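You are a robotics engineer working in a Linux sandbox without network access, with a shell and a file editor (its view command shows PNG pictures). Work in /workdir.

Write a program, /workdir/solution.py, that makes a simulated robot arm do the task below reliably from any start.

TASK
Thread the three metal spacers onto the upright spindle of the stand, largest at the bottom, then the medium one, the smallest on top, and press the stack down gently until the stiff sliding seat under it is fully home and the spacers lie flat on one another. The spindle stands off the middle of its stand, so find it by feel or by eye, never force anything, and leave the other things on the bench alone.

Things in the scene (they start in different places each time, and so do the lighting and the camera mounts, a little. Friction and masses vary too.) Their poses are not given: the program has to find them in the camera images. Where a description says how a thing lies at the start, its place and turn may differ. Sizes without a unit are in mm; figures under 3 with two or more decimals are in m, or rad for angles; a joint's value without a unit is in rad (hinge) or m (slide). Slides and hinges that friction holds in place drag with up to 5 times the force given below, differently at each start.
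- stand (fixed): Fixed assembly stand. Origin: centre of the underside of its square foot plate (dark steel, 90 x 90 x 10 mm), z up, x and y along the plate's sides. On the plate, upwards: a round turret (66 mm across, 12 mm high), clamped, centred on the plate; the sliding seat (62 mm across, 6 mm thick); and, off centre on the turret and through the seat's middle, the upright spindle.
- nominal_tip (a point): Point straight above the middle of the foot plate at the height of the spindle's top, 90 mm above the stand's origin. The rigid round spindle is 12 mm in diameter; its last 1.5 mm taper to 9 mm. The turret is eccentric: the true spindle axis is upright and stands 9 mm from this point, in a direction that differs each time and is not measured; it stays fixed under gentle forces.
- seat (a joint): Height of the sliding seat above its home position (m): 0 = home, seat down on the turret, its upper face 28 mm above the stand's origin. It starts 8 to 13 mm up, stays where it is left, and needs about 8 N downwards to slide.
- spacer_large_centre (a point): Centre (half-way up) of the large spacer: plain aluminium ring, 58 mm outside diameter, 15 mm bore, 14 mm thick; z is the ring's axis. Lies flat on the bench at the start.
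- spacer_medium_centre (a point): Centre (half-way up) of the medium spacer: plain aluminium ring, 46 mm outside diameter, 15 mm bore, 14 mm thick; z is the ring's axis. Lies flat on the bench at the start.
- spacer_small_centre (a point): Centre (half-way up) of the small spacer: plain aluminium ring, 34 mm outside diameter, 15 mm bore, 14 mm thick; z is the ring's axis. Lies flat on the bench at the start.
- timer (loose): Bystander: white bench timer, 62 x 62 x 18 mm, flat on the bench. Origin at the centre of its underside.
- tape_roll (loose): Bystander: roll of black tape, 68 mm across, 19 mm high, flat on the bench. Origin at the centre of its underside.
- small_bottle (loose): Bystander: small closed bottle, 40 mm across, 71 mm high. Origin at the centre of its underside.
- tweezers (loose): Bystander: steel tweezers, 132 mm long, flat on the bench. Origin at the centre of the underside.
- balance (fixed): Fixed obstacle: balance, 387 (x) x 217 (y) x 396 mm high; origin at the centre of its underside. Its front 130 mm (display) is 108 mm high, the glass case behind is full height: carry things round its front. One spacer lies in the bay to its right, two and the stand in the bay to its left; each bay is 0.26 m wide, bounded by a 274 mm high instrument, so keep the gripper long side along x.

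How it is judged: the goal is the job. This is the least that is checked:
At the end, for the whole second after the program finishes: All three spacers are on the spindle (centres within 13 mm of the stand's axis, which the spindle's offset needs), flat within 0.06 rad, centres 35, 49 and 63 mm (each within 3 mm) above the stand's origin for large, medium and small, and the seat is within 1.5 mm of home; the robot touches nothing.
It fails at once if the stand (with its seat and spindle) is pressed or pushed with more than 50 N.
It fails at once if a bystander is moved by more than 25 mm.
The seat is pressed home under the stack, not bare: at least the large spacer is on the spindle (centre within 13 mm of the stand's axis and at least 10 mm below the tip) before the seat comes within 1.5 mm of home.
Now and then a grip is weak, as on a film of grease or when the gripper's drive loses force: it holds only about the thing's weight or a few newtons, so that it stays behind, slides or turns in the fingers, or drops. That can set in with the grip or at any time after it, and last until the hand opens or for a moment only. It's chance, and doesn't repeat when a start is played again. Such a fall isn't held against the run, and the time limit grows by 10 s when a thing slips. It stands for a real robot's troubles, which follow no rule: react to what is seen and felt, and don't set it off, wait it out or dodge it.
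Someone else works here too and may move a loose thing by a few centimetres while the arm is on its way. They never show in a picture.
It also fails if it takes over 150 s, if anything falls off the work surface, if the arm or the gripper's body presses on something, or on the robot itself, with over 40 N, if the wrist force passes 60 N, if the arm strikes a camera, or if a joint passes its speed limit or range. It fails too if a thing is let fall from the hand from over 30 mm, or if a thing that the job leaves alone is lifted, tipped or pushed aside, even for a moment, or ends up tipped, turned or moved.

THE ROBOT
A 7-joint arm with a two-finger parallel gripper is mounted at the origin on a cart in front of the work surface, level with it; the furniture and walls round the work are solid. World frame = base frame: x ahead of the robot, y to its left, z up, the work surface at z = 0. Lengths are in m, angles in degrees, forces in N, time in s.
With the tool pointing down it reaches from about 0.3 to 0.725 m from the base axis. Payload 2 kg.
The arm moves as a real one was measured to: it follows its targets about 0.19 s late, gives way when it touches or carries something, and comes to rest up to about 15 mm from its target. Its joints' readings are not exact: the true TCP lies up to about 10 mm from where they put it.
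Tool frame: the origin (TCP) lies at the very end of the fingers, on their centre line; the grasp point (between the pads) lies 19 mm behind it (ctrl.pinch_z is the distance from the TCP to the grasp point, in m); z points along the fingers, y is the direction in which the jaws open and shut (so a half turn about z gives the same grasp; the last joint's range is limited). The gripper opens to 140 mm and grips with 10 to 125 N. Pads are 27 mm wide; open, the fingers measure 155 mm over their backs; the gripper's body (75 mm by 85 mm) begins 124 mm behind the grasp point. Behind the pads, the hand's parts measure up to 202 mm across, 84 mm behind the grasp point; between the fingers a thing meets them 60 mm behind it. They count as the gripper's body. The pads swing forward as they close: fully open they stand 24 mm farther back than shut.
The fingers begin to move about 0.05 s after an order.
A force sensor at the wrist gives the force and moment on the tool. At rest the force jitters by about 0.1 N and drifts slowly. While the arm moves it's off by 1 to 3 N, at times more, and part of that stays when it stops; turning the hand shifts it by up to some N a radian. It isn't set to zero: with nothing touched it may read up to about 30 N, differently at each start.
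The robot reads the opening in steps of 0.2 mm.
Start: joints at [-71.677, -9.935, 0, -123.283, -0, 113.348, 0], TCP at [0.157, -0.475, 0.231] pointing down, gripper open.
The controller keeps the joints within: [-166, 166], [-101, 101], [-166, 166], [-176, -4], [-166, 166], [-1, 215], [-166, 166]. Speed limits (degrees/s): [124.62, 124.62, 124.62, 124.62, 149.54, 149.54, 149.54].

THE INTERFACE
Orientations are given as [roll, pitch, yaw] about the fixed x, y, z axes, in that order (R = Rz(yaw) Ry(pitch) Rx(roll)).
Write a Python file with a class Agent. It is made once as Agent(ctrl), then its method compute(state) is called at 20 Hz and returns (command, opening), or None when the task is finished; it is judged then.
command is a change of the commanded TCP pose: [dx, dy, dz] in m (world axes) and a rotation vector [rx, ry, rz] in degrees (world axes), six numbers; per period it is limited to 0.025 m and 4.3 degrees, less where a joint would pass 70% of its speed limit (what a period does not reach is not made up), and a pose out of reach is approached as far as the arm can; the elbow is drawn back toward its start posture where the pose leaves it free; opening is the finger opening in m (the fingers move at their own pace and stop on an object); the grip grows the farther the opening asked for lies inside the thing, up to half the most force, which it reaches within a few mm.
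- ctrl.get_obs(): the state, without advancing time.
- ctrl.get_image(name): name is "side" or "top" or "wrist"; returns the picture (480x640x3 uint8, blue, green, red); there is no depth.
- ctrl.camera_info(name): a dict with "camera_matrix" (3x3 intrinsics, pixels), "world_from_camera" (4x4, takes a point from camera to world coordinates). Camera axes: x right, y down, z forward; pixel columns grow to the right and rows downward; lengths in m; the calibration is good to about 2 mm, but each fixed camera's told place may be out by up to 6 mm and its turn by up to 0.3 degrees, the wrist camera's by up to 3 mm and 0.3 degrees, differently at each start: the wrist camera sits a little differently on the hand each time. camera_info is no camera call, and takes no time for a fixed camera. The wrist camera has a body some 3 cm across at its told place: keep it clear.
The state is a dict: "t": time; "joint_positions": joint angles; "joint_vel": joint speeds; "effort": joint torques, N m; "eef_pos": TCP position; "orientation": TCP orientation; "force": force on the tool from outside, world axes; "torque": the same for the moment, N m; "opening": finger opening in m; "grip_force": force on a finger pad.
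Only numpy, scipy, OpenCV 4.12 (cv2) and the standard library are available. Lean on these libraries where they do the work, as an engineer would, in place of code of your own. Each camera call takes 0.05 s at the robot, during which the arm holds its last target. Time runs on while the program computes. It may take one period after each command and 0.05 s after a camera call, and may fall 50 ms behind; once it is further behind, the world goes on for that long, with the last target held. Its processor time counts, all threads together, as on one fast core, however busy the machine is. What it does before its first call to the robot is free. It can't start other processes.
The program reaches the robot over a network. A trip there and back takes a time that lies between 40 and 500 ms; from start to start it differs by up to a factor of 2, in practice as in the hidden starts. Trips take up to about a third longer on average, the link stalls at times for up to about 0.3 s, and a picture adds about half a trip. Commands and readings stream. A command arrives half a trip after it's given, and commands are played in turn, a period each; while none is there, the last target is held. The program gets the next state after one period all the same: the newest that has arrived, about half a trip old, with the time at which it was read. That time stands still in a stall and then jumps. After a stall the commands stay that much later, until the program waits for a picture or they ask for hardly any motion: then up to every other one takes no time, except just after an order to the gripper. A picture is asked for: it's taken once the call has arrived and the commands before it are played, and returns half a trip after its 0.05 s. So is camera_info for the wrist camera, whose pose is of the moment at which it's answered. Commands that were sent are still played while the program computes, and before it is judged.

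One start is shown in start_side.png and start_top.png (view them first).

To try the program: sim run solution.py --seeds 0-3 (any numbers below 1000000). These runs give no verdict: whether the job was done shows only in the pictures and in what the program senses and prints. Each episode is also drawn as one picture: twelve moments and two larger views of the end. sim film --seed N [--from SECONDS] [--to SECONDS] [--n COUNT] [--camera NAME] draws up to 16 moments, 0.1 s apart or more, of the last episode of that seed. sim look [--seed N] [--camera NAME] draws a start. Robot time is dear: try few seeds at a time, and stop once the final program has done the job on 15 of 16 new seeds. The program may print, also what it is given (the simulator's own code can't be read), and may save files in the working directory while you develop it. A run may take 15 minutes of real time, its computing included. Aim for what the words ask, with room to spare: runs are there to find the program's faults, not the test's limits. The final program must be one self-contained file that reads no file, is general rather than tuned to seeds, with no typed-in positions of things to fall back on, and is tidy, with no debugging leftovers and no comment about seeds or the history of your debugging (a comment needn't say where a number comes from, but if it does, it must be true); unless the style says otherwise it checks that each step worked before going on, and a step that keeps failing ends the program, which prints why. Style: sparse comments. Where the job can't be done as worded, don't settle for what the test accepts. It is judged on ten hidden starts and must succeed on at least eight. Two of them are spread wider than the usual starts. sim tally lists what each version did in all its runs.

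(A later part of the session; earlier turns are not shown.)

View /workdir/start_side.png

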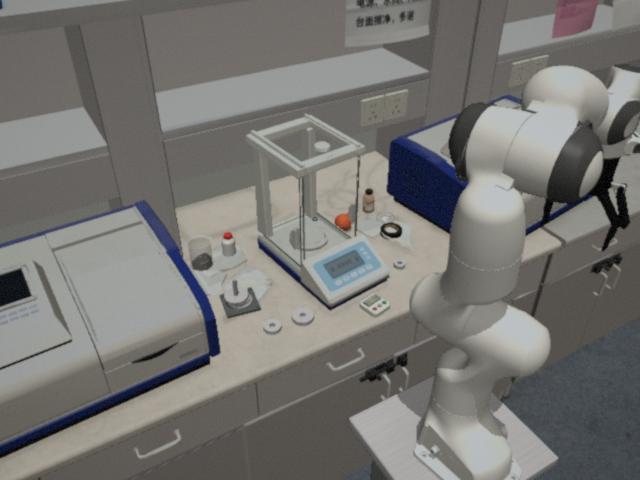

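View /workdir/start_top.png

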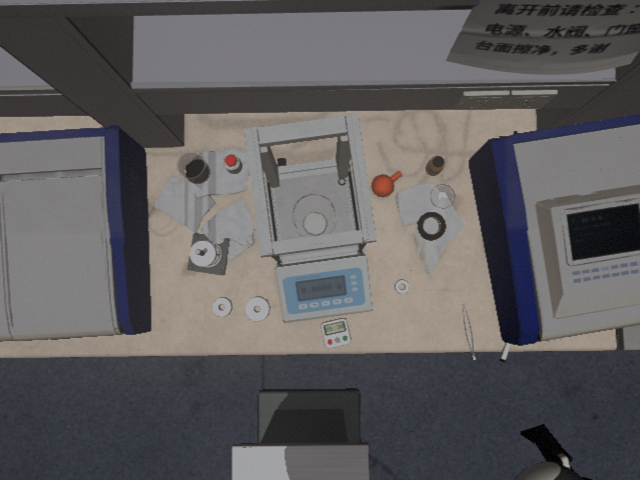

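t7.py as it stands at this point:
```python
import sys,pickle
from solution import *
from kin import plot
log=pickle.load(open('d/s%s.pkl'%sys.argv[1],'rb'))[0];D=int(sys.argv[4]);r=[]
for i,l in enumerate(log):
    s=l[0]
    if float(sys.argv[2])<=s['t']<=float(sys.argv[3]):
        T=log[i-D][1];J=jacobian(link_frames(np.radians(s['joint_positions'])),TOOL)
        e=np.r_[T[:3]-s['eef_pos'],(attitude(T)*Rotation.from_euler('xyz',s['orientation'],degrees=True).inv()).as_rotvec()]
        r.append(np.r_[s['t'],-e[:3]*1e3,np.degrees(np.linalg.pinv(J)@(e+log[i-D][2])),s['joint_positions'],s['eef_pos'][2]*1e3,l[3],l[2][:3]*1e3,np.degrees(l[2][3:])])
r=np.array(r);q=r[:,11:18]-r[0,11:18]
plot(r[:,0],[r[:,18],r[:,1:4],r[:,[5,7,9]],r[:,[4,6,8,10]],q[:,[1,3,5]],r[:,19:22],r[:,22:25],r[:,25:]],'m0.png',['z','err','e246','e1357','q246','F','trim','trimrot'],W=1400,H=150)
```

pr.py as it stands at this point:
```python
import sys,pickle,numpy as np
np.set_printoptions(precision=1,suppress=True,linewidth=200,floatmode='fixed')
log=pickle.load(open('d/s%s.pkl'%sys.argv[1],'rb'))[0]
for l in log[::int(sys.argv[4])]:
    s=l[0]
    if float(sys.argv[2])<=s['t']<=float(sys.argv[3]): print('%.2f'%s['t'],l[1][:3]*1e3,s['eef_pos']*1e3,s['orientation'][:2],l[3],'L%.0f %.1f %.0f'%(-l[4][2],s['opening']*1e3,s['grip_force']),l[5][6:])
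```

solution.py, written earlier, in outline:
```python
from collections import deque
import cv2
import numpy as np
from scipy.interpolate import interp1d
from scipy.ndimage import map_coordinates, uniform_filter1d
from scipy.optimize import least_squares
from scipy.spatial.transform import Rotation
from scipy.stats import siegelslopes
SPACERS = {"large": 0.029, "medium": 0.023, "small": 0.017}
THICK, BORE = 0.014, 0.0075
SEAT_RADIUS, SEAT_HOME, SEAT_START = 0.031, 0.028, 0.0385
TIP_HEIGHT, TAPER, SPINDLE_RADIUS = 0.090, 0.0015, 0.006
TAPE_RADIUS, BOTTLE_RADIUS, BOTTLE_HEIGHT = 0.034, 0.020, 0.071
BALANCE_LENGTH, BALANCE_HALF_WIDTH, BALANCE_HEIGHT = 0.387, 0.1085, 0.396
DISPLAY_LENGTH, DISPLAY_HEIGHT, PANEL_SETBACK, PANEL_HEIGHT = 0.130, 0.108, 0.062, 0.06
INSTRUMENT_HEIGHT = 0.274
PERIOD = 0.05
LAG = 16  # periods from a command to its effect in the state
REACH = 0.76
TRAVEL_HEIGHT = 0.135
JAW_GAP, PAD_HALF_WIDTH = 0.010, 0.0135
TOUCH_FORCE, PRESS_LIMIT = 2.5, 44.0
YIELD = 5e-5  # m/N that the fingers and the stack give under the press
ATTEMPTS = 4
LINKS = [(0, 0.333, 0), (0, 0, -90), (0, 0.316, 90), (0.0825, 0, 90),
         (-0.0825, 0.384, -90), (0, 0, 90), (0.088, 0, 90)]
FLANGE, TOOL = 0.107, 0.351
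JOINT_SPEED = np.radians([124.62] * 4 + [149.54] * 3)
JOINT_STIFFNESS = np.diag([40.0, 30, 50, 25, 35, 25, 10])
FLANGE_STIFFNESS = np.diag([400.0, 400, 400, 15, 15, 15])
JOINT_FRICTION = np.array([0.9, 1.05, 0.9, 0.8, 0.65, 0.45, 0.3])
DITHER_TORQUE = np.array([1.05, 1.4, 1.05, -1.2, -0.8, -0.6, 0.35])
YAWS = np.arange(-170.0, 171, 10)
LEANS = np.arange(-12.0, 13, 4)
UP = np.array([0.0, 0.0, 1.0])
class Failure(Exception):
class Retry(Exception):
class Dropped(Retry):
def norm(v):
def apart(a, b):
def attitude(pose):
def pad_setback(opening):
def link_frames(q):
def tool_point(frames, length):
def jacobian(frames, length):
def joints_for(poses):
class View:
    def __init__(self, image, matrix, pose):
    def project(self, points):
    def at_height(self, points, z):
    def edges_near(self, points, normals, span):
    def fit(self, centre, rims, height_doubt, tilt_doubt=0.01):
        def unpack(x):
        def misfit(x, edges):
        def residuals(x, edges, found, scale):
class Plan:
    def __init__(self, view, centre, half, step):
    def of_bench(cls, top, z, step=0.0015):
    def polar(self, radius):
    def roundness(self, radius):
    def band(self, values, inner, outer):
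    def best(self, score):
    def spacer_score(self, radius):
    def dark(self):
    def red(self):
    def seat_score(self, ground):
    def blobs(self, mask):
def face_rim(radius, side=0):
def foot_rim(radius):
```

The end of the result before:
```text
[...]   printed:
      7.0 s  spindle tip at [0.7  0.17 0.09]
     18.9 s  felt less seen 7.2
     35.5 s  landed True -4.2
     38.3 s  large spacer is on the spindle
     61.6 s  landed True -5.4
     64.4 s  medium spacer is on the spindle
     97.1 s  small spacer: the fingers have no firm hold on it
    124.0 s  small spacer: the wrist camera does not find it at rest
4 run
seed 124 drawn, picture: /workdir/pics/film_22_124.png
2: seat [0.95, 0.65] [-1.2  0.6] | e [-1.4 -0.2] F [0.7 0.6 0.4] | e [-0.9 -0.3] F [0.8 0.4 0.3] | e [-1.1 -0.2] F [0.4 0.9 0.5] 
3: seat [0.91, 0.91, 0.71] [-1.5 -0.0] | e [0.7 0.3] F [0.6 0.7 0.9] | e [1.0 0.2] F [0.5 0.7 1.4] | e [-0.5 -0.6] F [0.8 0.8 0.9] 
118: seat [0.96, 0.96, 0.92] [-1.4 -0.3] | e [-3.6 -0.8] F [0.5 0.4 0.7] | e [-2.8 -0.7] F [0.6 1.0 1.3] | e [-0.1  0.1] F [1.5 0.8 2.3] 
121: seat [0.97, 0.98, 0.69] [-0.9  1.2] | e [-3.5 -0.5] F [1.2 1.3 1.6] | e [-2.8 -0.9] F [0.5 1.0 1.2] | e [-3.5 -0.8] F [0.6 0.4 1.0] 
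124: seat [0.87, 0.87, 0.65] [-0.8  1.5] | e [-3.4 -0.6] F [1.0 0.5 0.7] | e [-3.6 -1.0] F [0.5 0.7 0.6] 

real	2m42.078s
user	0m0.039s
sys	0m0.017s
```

```bash
cd /workdir; python3 an.py 121 20 40|head -1;python3 an.py 124 64 112; python3 t7.py 121 24 36 18;  python3 pr.py 121 32 36 3
```

View /workdir/m0.png

View /workdir/m1.png

View /workdir/pics/film_22_124.png

```text
20.0 grasp/settle/wait; 20.8 grasp/close_on; 21.2 grasp/close_on/wait; 21.7 thread/travel/move; 22.9 thread/settle/wait; 24.9 thread/bore_in_hand/look/wait; 25.0 thread/move; 26.1 thread/settle/wait; 30.2 thread/lower; 31.4 thread/wait; 32.0 thread/feel_down/lower; 35.0 let_go/wait; 35.7 let_go/move; 36.5 look/wait; 37.0 approach/travel/move; 39.2 approach/look/wait; 39.8 approach/move; 
64.5 approach/travel/move; 68.0 approach/look/wait; 68.4 approach/search_overhead/travel/move; 71.1 approach/search_overhead/wait; 71.3 approach/travel/move; 73.6 approach/look/wait; 74.2 approach/search_overhead/travel/move; 76.6 approach/search_overhead/wait; 77.0 approach/travel/move; 79.4 approach/look/wait; 79.9 approach/travel/move; 82.6 approach/settle/wait; 84.9 approach/look/wait; 85.0 approach/travel/move; 86.8 approach/settle/wait; 90.1 approach/look/wait; 90.2 grasp/settle/wait; 91.4 grasp/move; 92.0 grasp/wait; 92.4 grasp/settle/wait; 95.2 grasp/close_on; 95.6 grasp/close_on/wait; 97.1 let_go/wait; 97.5 let_go/move; 98.2 approach/move; 98.7 approach/look/wait; 99.3 approach/move; 100.9 approach/settle/wait; 101.9 approach/look/wait; 102.0 approach/move; 103.7 approach/look/wait; 104.2 approach/search_overhead/travel/move; 106.8 approach/search_overhead/wait; 107.0 approach/travel/move; 109.7 approach/look/wait; 110.2 approach/search_overhead/travel/move; 
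10 64.4 threaded_support R22.7 [703.6 169.6  71.1] -> [703.6 169.4  70.8] [0. 0.] 0.46 tcp [704.5 169.6 122.5]
10 64.4 threaded_support R22.7 [703.6 166.6  71.1] -> [702.8 167.2  70.9] [-0.  0.] 0.89 tcp [704.5 169.6 122.5]
10 64.4 threaded_support R22.7 [700.6 169.6  71.1] -> [702.6 167.4  71.1] [-0.  0.] 0.74 tcp [704.5 169.6 122.5]
10 64.4 threaded_support R22.7 [700.6 166.6  71.1] -> [702.8 167.2  70.9] [-0.  0.] 0.89 tcp [704.5 169.6 122.5]
11 69.6 approach R16.7 [ 640.6 -340.9   14. ] -> [ 634.8 -337.2   26.5] [ 1.3 -3. ] 0.33 tcp [ 574.  -300.9  138.1]
11 69.6 approach R16.7 [ 634.9 -336.9   26. ] -> [ 632.3 -335.3   32.5] [ 3.4 -3.3] 0.36 tcp [ 574.  -300.9  138.1]
11 69.6 approach R16.7 [ 640.2 -340.5   14. ] -> [ 637.6 -339.5   19.1] [ 0. -0.] 0.29 tcp [ 574.  -300.9  138.1]
13 75.2 approach R16.7 [ 639.6 -341.9   14. ] -> [ 633.3 -337.8   28.1] [ 2.3 -2. ] 0.32 tcp [ 572.1 -302.9  139.1]
13 75.2 approach R16.7 [ 633.9 -337.9   26. ] -> [ 629.  -334.6   38.5] [ 5.2 -3.7] 0.36 tcp [ 572.1 -302.9  139.1]
13 75.2 approach R16.7 [ 639.4 -341.6   14. ] -> [ 635.2 -338.5   23.7] [ 0. -0.] 0.23 tcp [ 572.1 -302.9  139.1]
15 80.7 approach R16.7 [ 639.6 -342.4   14. ] -> [ 634.  -338.4   26.9] [ 1.5 -2. ] 0.33 tcp [ 572.  -302.3  139. ]
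15 80.7 approach R16.7 [ 634.9 -338.4   26. ] -> [ 629.5 -335.2   37.7] [ 4.6 -3.5] 0.42 tcp [ 572.  -302.3  139. ]
15 80.7 approach R16.7 [ 639.7 -341.9   14. ] -> [ 635.3 -339.2   23.6] [ 0. -0.] 0.29 tcp [ 572.  -302.3  139. ]
16 85.8 approach R16.7 [ 625.5 -348.2   37.7] -> [ 624.1 -349.6   39.1] [-0.4 -0.2] 0.24 tcp [ 631.6 -335.8   54.6]
16 85.8 approach R16.7 [ 622.9 -348.5   49.7] -> [ 619.6 -351.1   61.7] [2.8 1.3] 0.36 tcp [ 631.6 -335.8   54.6]
16 85.8 approach R16.7 [ 628.6 -345.5   37.7] -> [ 623.3 -349.7   52.6] [-0.  0.] 0.41 tcp [ 631.6 -335.8   54.6]
17 91.1 approach R16.7 [ 623.3 -349.7   52.6] -> [ 620.  -352.4   66.5] [2.4 1.6] 0.34 tcp [ 623.2 -351.3   71. ]
17 91.1 approach R16.7 [ 622.4 -351.4   64.6] -> [ 618.9 -353.7   72.3] [-0.1  4.5] 0.35 tcp [ 623.2 -351.3   71. ]
17 91.1 approach R16.7 [ 625.4 -349.3   52.6] -> [ 623.5 -351.2   57.1] [-0.  0.] 0.42 tcp [ 623.2 -351.3   71. ]
18 100.1 approach R16.7 [ 623.5 -352.2   57.1] -> [ 623.4 -353.    53.8] [-0.5  0.9] 0.27 tcp [ 627.1 -352.7  131.5]
18 100.1 approach R16.7 [ 620.4 -353.4   69.1] -> [ 619.9 -354.1   76. ] [1.9 0.7] 0.35 tcp [ 627.1 -352.7  131.5]
18 100.1 approach R16.7 [ 624.9 -350.6   57.1] -> [ 623.3 -352.8   64.7] [-0.  0.] 0.40 tcp [ 627.1 -352.7  131.5]
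19 102.8 approach R16.7 [ 621.3 -350.8   64.7] -> [ 618.2 -353.5   72.7] [-1.6  4.6] 0.41 tcp [ 624.4 -353.8   81.9]
19 102.8 approach R16.7 [ 617.4 -354.6   76.7] -> [ 617.5 -354.3   75. ] [-1.   3.9] 0.32 tcp [ 624.4 -353.8   81.9]
19 102.8 approach R16.7 [ 620.7 -351.7   64.7] -> [ 619.7 -352.6   68.5] [-0.  0.] 0.35 tcp [ 624.4 -353.8   81.9]
20 105.0 approach R16.7 [ 621.3 -353.8   64.7] -> [ 621.2 -353.    67.3] [1.7 0.6] 0.27 tcp [ 627.6 -355.1  133.6]
20 105.0 approach R16.7 [ 621.1 -354.1   76.7] -> [ 618.5 -355.6   83.3] [-3.   4.7] 0.38 tcp [ 627.6 -355.1  133.6]
20 105.0 approach R16.7 [ 623.4 -352.1   64.7] -> [ 619.8 -354.2   76. ] [-0. -0.] 0.33 tcp [ 627.6 -355.1  133.6]
22 111.1 approach R16.7 [ 639.6 -342.9   14. ] -> [ 634.3 -339.1   26.5] [ 1.3 -2.3] 0.30 tcp [ 572.8 -301.3  135.3]
22 111.1 approach R16.7 [ 634.2 -338.6   26. ] -> [ 629.  -334.7   39.6] [ 5.  -4.7] 0.37 tcp [ 572.8 -301.3  135.3]
22 111.1 approach R16.7 [ 639.5 -342.7   14. ] -> [ 636.2 -340.3   21.8] [ 0. -0.] 0.30 tcp [ 572.8 -301.3  135.3]
32.00 [690.1 130.9  87.7] [686.2 130.4  95.9] [-180.0   -7.9] [0.0 0.2 0.3] L-0 53.1 63 thread/wait
32.12 [690.1 130.9  81.7] [686.5 130.1  94.4] [-179.9   -7.9] [ 1.2 -1.0  1.4] L-0 53.1 64 thread/feel_down/lower
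32.26 [690.1 130.9  75.7] [687.2 129.1  94.4] [-179.9   -7.9] [ 0.4 -0.8  1.0] L-0 53.1 63 thread/feel_down/lower
32.44 [690.1 130.9  69.7] [686.8 129.0  92.1] [-180.0   -8.0] [ 0.9 -0.8  0.2] L-0 53.1 63 thread/feel_down/lower
32.60 [690.1 130.9  63.7] [687.0 129.2  91.8] [-180.0   -8.0] [ 0.3 -0.5  0.0] L-0 53.1 63 thread/feel_down/lower
32.76 [690.1 130.9  57.7] [687.6 128.9  91.9] [-179.9   -8.0] [-0.1 -0.7  0.0] L-0 53.1 63 thread/feel_down/lower
32.90 [690.1 130.9  52.2] [688.8 129.6  89.5] [-179.8   -7.9] [-0.6 -0.3  0.3] L-0 53.1 63 thread/feel_down/lower
33.05 [690.1 130.9  50.7] [687.9 129.9  83.9] [180.0  -8.0] [-0.1 -0.8  0.6] L-0 53.1 63 thread/feel_down/lower
33.19 [690.1 130.9  49.2] [688.0 129.4  77.9] [179.9  -8.1] [ 0.3 -0.7  0.1] L-0 53.1 63 thread/feel_down/lower
33.33 [690.1 130.9  47.7] [689.2 129.6  72.0] [179.9  -8.0] [ 0.0 -0.5  0.1] L-0 53.1 63 thread/feel_down/lower
33.46 [690.1 130.9  46.2] [688.3 130.2  66.5] [179.7  -8.1] [ 0.2 -0.8  0.0] L-0 53.1 63 thread/feel_down/lower
33.60 [690.1 130.9  44.7] [688.4 129.6  61.3] [179.6  -8.2] [ 0.0 -1.0  0.4] L-0 53.1 63 thread/feel_down/lower
33.78 [690.1 130.9  43.2] [688.8 129.9  55.9] [179.6  -8.2] [-0.1 -1.0  0.1] L-0 53.1 63 thread/feel_down/lower
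33.97 [690.1 130.9  41.7] [689.3 129.9  54.5] [179.7  -8.2] [-0.2 -1.2  0.2] L-0 53.1 63 thread/feel_down/lower
34.09 [690.1 130.9  40.2] [689.4 130.1  53.5] [179.7  -8.1] [-0.7 -1.1 -0.1] L-0 53.1 63 thread/feel_down/lower
34.26 [690.1 130.9  38.7] [689.0 130.4  52.1] [179.6  -8.2] [-0.6 -1.1  0.3] L-0 53.1 63 thread/feel_down/lower
34.41 [690.1 130.9  37.2] [688.9 130.2  50.9] [179.6  -8.2] [-0.3 -1.1  0.2] L-0 53.1 63 thread/feel_down/lower
34.54 [690.1 130.9  35.7] [689.7 129.8  49.9] [179.7  -8.1] [-0.5 -1.4 -0.0] L-0 53.1 63 thread/feel_down/lower
34.70 [690.1 130.9  34.2] [689.6 130.1  48.1] [179.7  -8.1] [-0.5 -1.4  0.3] L-0 53.1 63 thread/feel_down/lower
34.85 [690.1 130.8  32.7] [689.0 130.6  46.5] [179.7  -8.1] [-0.9 -1.7  1.1] L-0 53.1 64 thread/feel_down/lower
35.00 [690.1 130.8  46.3] [689.5 130.2  46.3] [179.7  -8.1] [-1.3 -2.0  2.5] L-0 53.1 64 let_go/wait
35.15 [690.1 130.8  46.3] [690.0 129.7  46.2] [179.8  -8.1] [-2.0 -1.6  3.8] L-0 53.1 64 let_go/wait
35.28 [690.1 130.8  46.3] [690.2 129.7  46.3] [179.8  -8.1] [-2.1 -1.8  5.0] L-0 53.1 64 let_go/wait
35.41 [690.1 130.8  46.3] [690.0 129.8  46.2] [179.8  -8.2] [-2.7 -1.7  6.6] L-0 53.1 64 let_go/wait
35.56 [690.1 130.8  46.3] [690.0 129.8  46.1] [179.9  -8.2] [-3.3 -1.7  7.1] L-0 53.1 64 let_go/wait
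35.74 [690.1 130.8  51.3] [690.2 129.7  46.4] [179.9  -8.2] [-3.2 -1.6  6.5] L-0 53.1 63 let_go/move
35.91 [690.1 130.8  66.3] [690.0 129.8  46.5] [179.9  -8.2] [-1.6 -1.6  1.4] L-0 59.0 0 let_go/move
```

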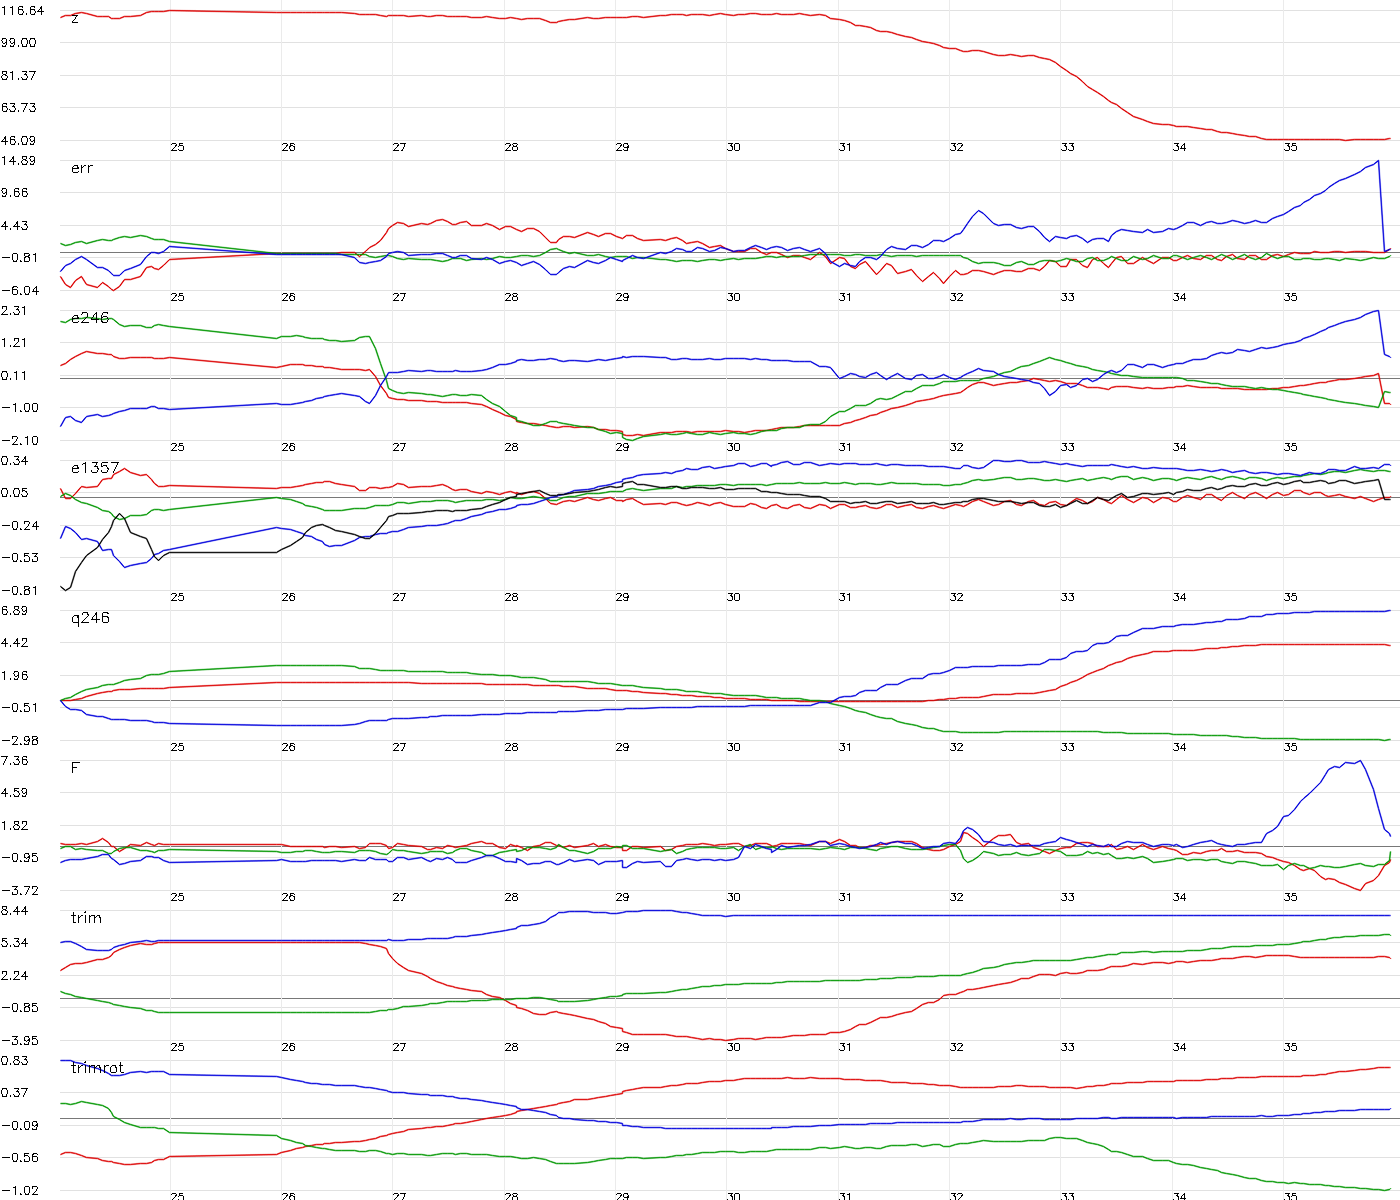

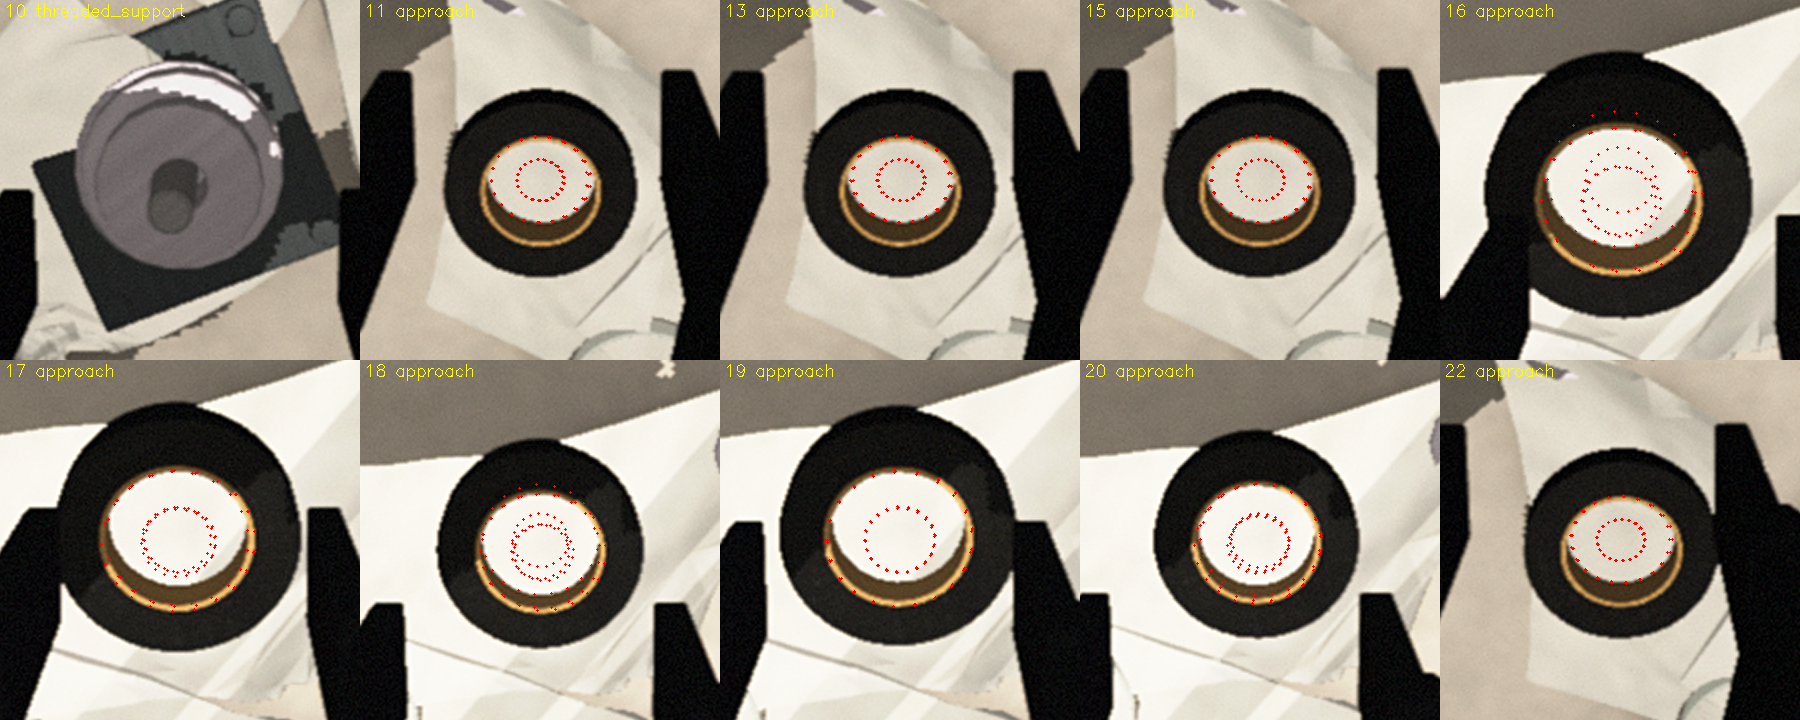

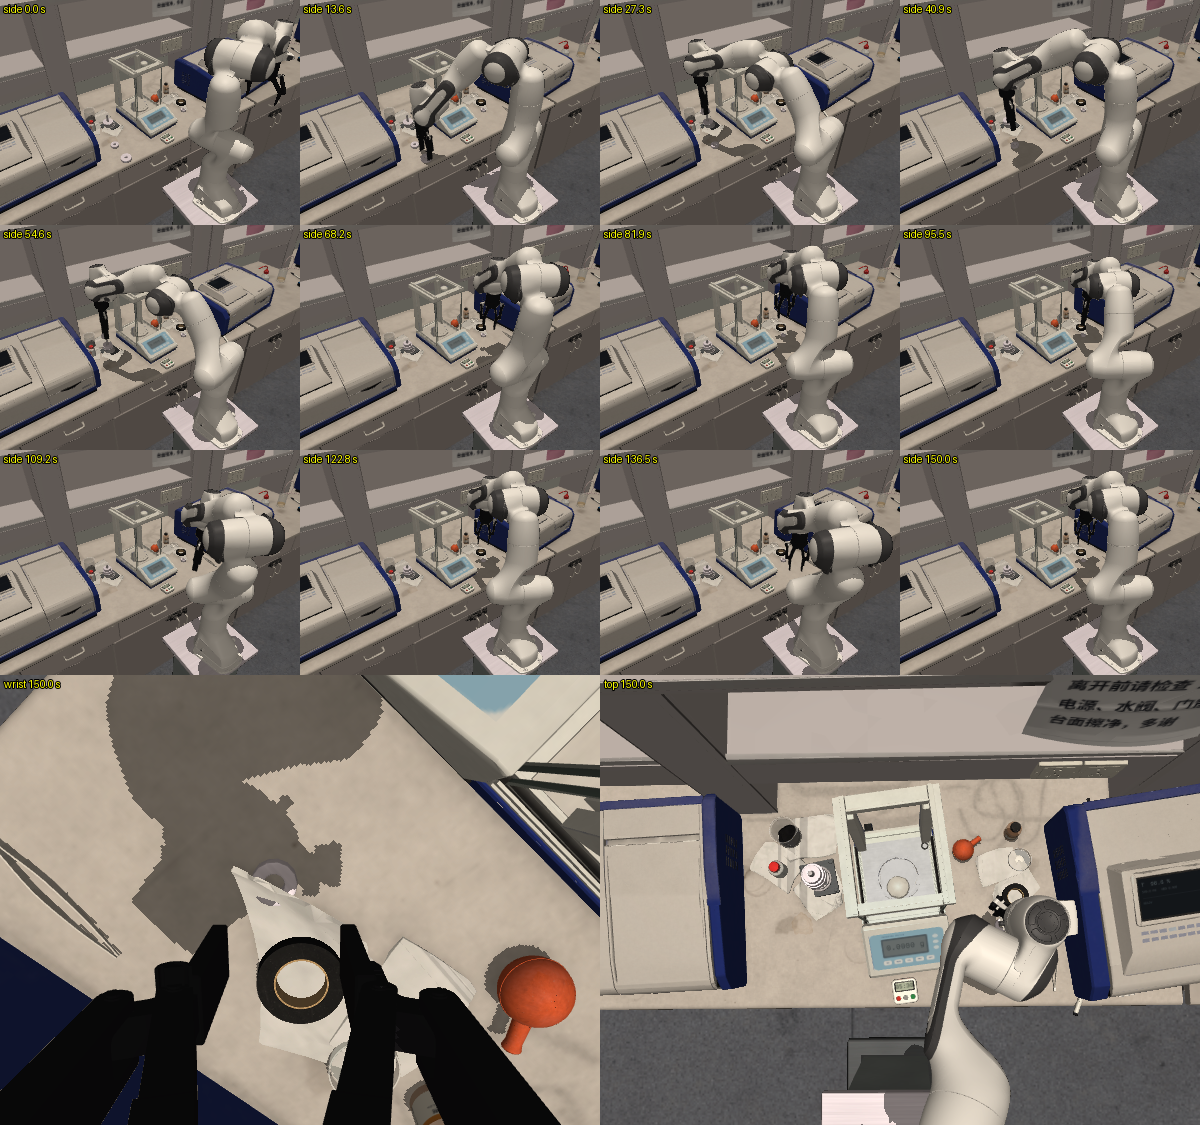

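```bash
cd /workdir; cat > model.py <<'E'
import numpy as np,pickle
from collections import deque
import solution as S
from solution import link_frames,jacobian,tool_point,TOOL,FLANGE,Rotation
class Sim:
    def __init__(s,q,delay=9,P=None):
        s.q=q.copy();s.qc=q.copy();s.v=np.zeros(7);s.t=0;s.cq=deque([np.zeros(6)]*delay)
        P=PAR if P is None else P;s.F=P[:7];s.m=P[7];s.cx=P[8];s.ds=P[9]
    def get_obs(s):
        F=link_frames(s.q);return dict(t=s.t,joint_positions=np.degrees(s.q),eef_pos=tool_point(F,TOOL),orientation=Rotation.from_matrix(F[6,:3,:3]).as_euler('xyz',degrees=True),force=np.zeros(3),opening=.05)
    def camera_info(s,n): return dict(camera_matrix=np.eye(3),world_from_camera=np.eye(4))
    def get_image(s,n):
        for _ in range(int(len(s.cq)*1.7)): s.step(np.zeros(6))
        return np.zeros((2,2,3))
    def step(s,c):
        s.cq.append(c);c=s.cq.popleft();q0=s.qc.copy();F=link_frames(s.qc)
        p=tool_point(F,TOOL)+c[:3];R=Rotation.from_rotvec(c[3:],degrees=True).as_matrix()@F[6,:3,:3]
        for i in range(3):
            J=jacobian(F,TOOL);P=np.linalg.pinv(J)
            s.qc=s.qc+P@np.r_[p-tool_point(F,TOOL),.5*np.cross(F[6,:3,:3],R,axis=0).sum(1)]-(i==0)*.05*(np.eye(7)-P@J)[:,2]*s.qc[2];F=link_frames(s.qc)
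        F=link_frames(s.q);Jf=jacobian(F,FLANGE);K=S.JOINT_STIFFNESS+Jf.T@S.FLANGE_STIFFNESS@Jf
        D=s.ds*(np.diag([4,6,5,5,3,2,1.])+Jf.T@np.diag([37,37,37,2,2,2.])@Jf);M=np.diag([.2]*4+[.08]*3)
        def Jp(p,n): return (np.cross(F[:,:3,2],p-F[:,:3,3])*(np.arange(7)<n)[:,None]).T
        for p,n,m in((F[2,:3,3],2,4),(F[3,:3,3],3,4),(F[4,:3,3],4,2.5),(tool_point(F,.15),7,1.9)): M=M+m*Jp(p,n).T@Jp(p,n)
        g=-Jp(tool_point(F,.15)+s.cx*F[6,:3,0],7)[2]*s.m;h=.01;A=M+h*D;d=np.diag(A)
        for k in range(5):
            b=M@s.v+h*(K@(q0+(s.qc-q0)*(k+1)/5-s.q)+g);v=s.v.copy()
            for it in range(6):
                for j in range(7):
                    r=b[j]-A[j]@v+d[j]*v[j];v[j]=(r-max(-h*s.F[j],min(h*s.F[j],r)))/d[j]
            s.v=v;s.q=s.q+h*v
        s.t+=.05
PAR=np.array([1,1.05,.9,.8,.7,.55,.37,2.4,0,1])
try: PAR=np.load('par.npy')
except OSError: pass
def res(P):
    o=[]
    for tag in(635,692):
        log=pickle.load(open('d/p2_%d.pkl'%tag,'rb'))[0][:780];s=Sim(np.radians([-71.677,-9.935,0,-123.283,0,113.348,0]),0,P);p=log[0][0]['eef_pos'];y=log[0][0]['orientation'][2]
        for i,l in enumerate(log[:-1]):
            s.step(np.r_[l[1]-p,0,0,l[2]-y]);p,y=l[1:3]
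            if i>20 and np.any(log[i+1][1]!=p) and np.all(log[i-18][1]==p):
                a=s.get_obs();o.append(np.r_[(a['eef_pos']-l[0]['eef_pos'])*1e3,3*((a['orientation']-l[0]['orientation']+180)%360-180)])
    return np.ravel(o)
if __name__=='__main__':
    from multiprocessing import Pool
    np.set_printoptions(precision=2,suppress=True);P=PAR.copy();h=np.array([.05]*7+[.1,.01])
    with Pool(4) as pool:
      for it in range(5):
        R=np.array(pool.map(res,[P]+[P+np.eye(10)[i]*h[i] for i in range(9)]));print(P,np.sqrt((R[0].reshape(-1,6)**2).mean(0)))
        np.save('par.npy',P);J=(R[1:]-R[0]).T;P[:9]-=h*np.linalg.solve(J.T@J+.3*np.eye(9),J.T@R[0])
E
export OMP_NUM_THREADS=1 OPENBLAS_NUM_THREADS=1; time python3 model.py
```

```text
[1.   1.05 0.9  0.8  0.7  0.55 0.37 2.4  0.   1.  ] [1.39 1.85 1.27 0.68 1.04 0.46]
[ 1.08  1.18  0.74  0.7   1.    0.49  0.46  1.99 -0.02  1.  ] [0.57 0.26 0.41 0.21 0.09 0.22]
[ 1.11  1.26  0.71  0.66  1.02  0.49  0.47  2.   -0.02  1.  ] [0.49 0.18 0.33 0.2  0.07 0.21]
[ 1.12  1.3   0.69  0.63  1.02  0.49  0.47  2.02 -0.01  1.  ] [0.46 0.17 0.36 0.2  0.07 0.21]
[ 1.12  1.31  0.68  0.64  1.02  0.48  0.47  2.02 -0.01  1.  ] [0.45 0.17 0.35 0.22 0.08 0.21]

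real	0m30.775s
user	1m40.745s
sys	0m0.604s
```

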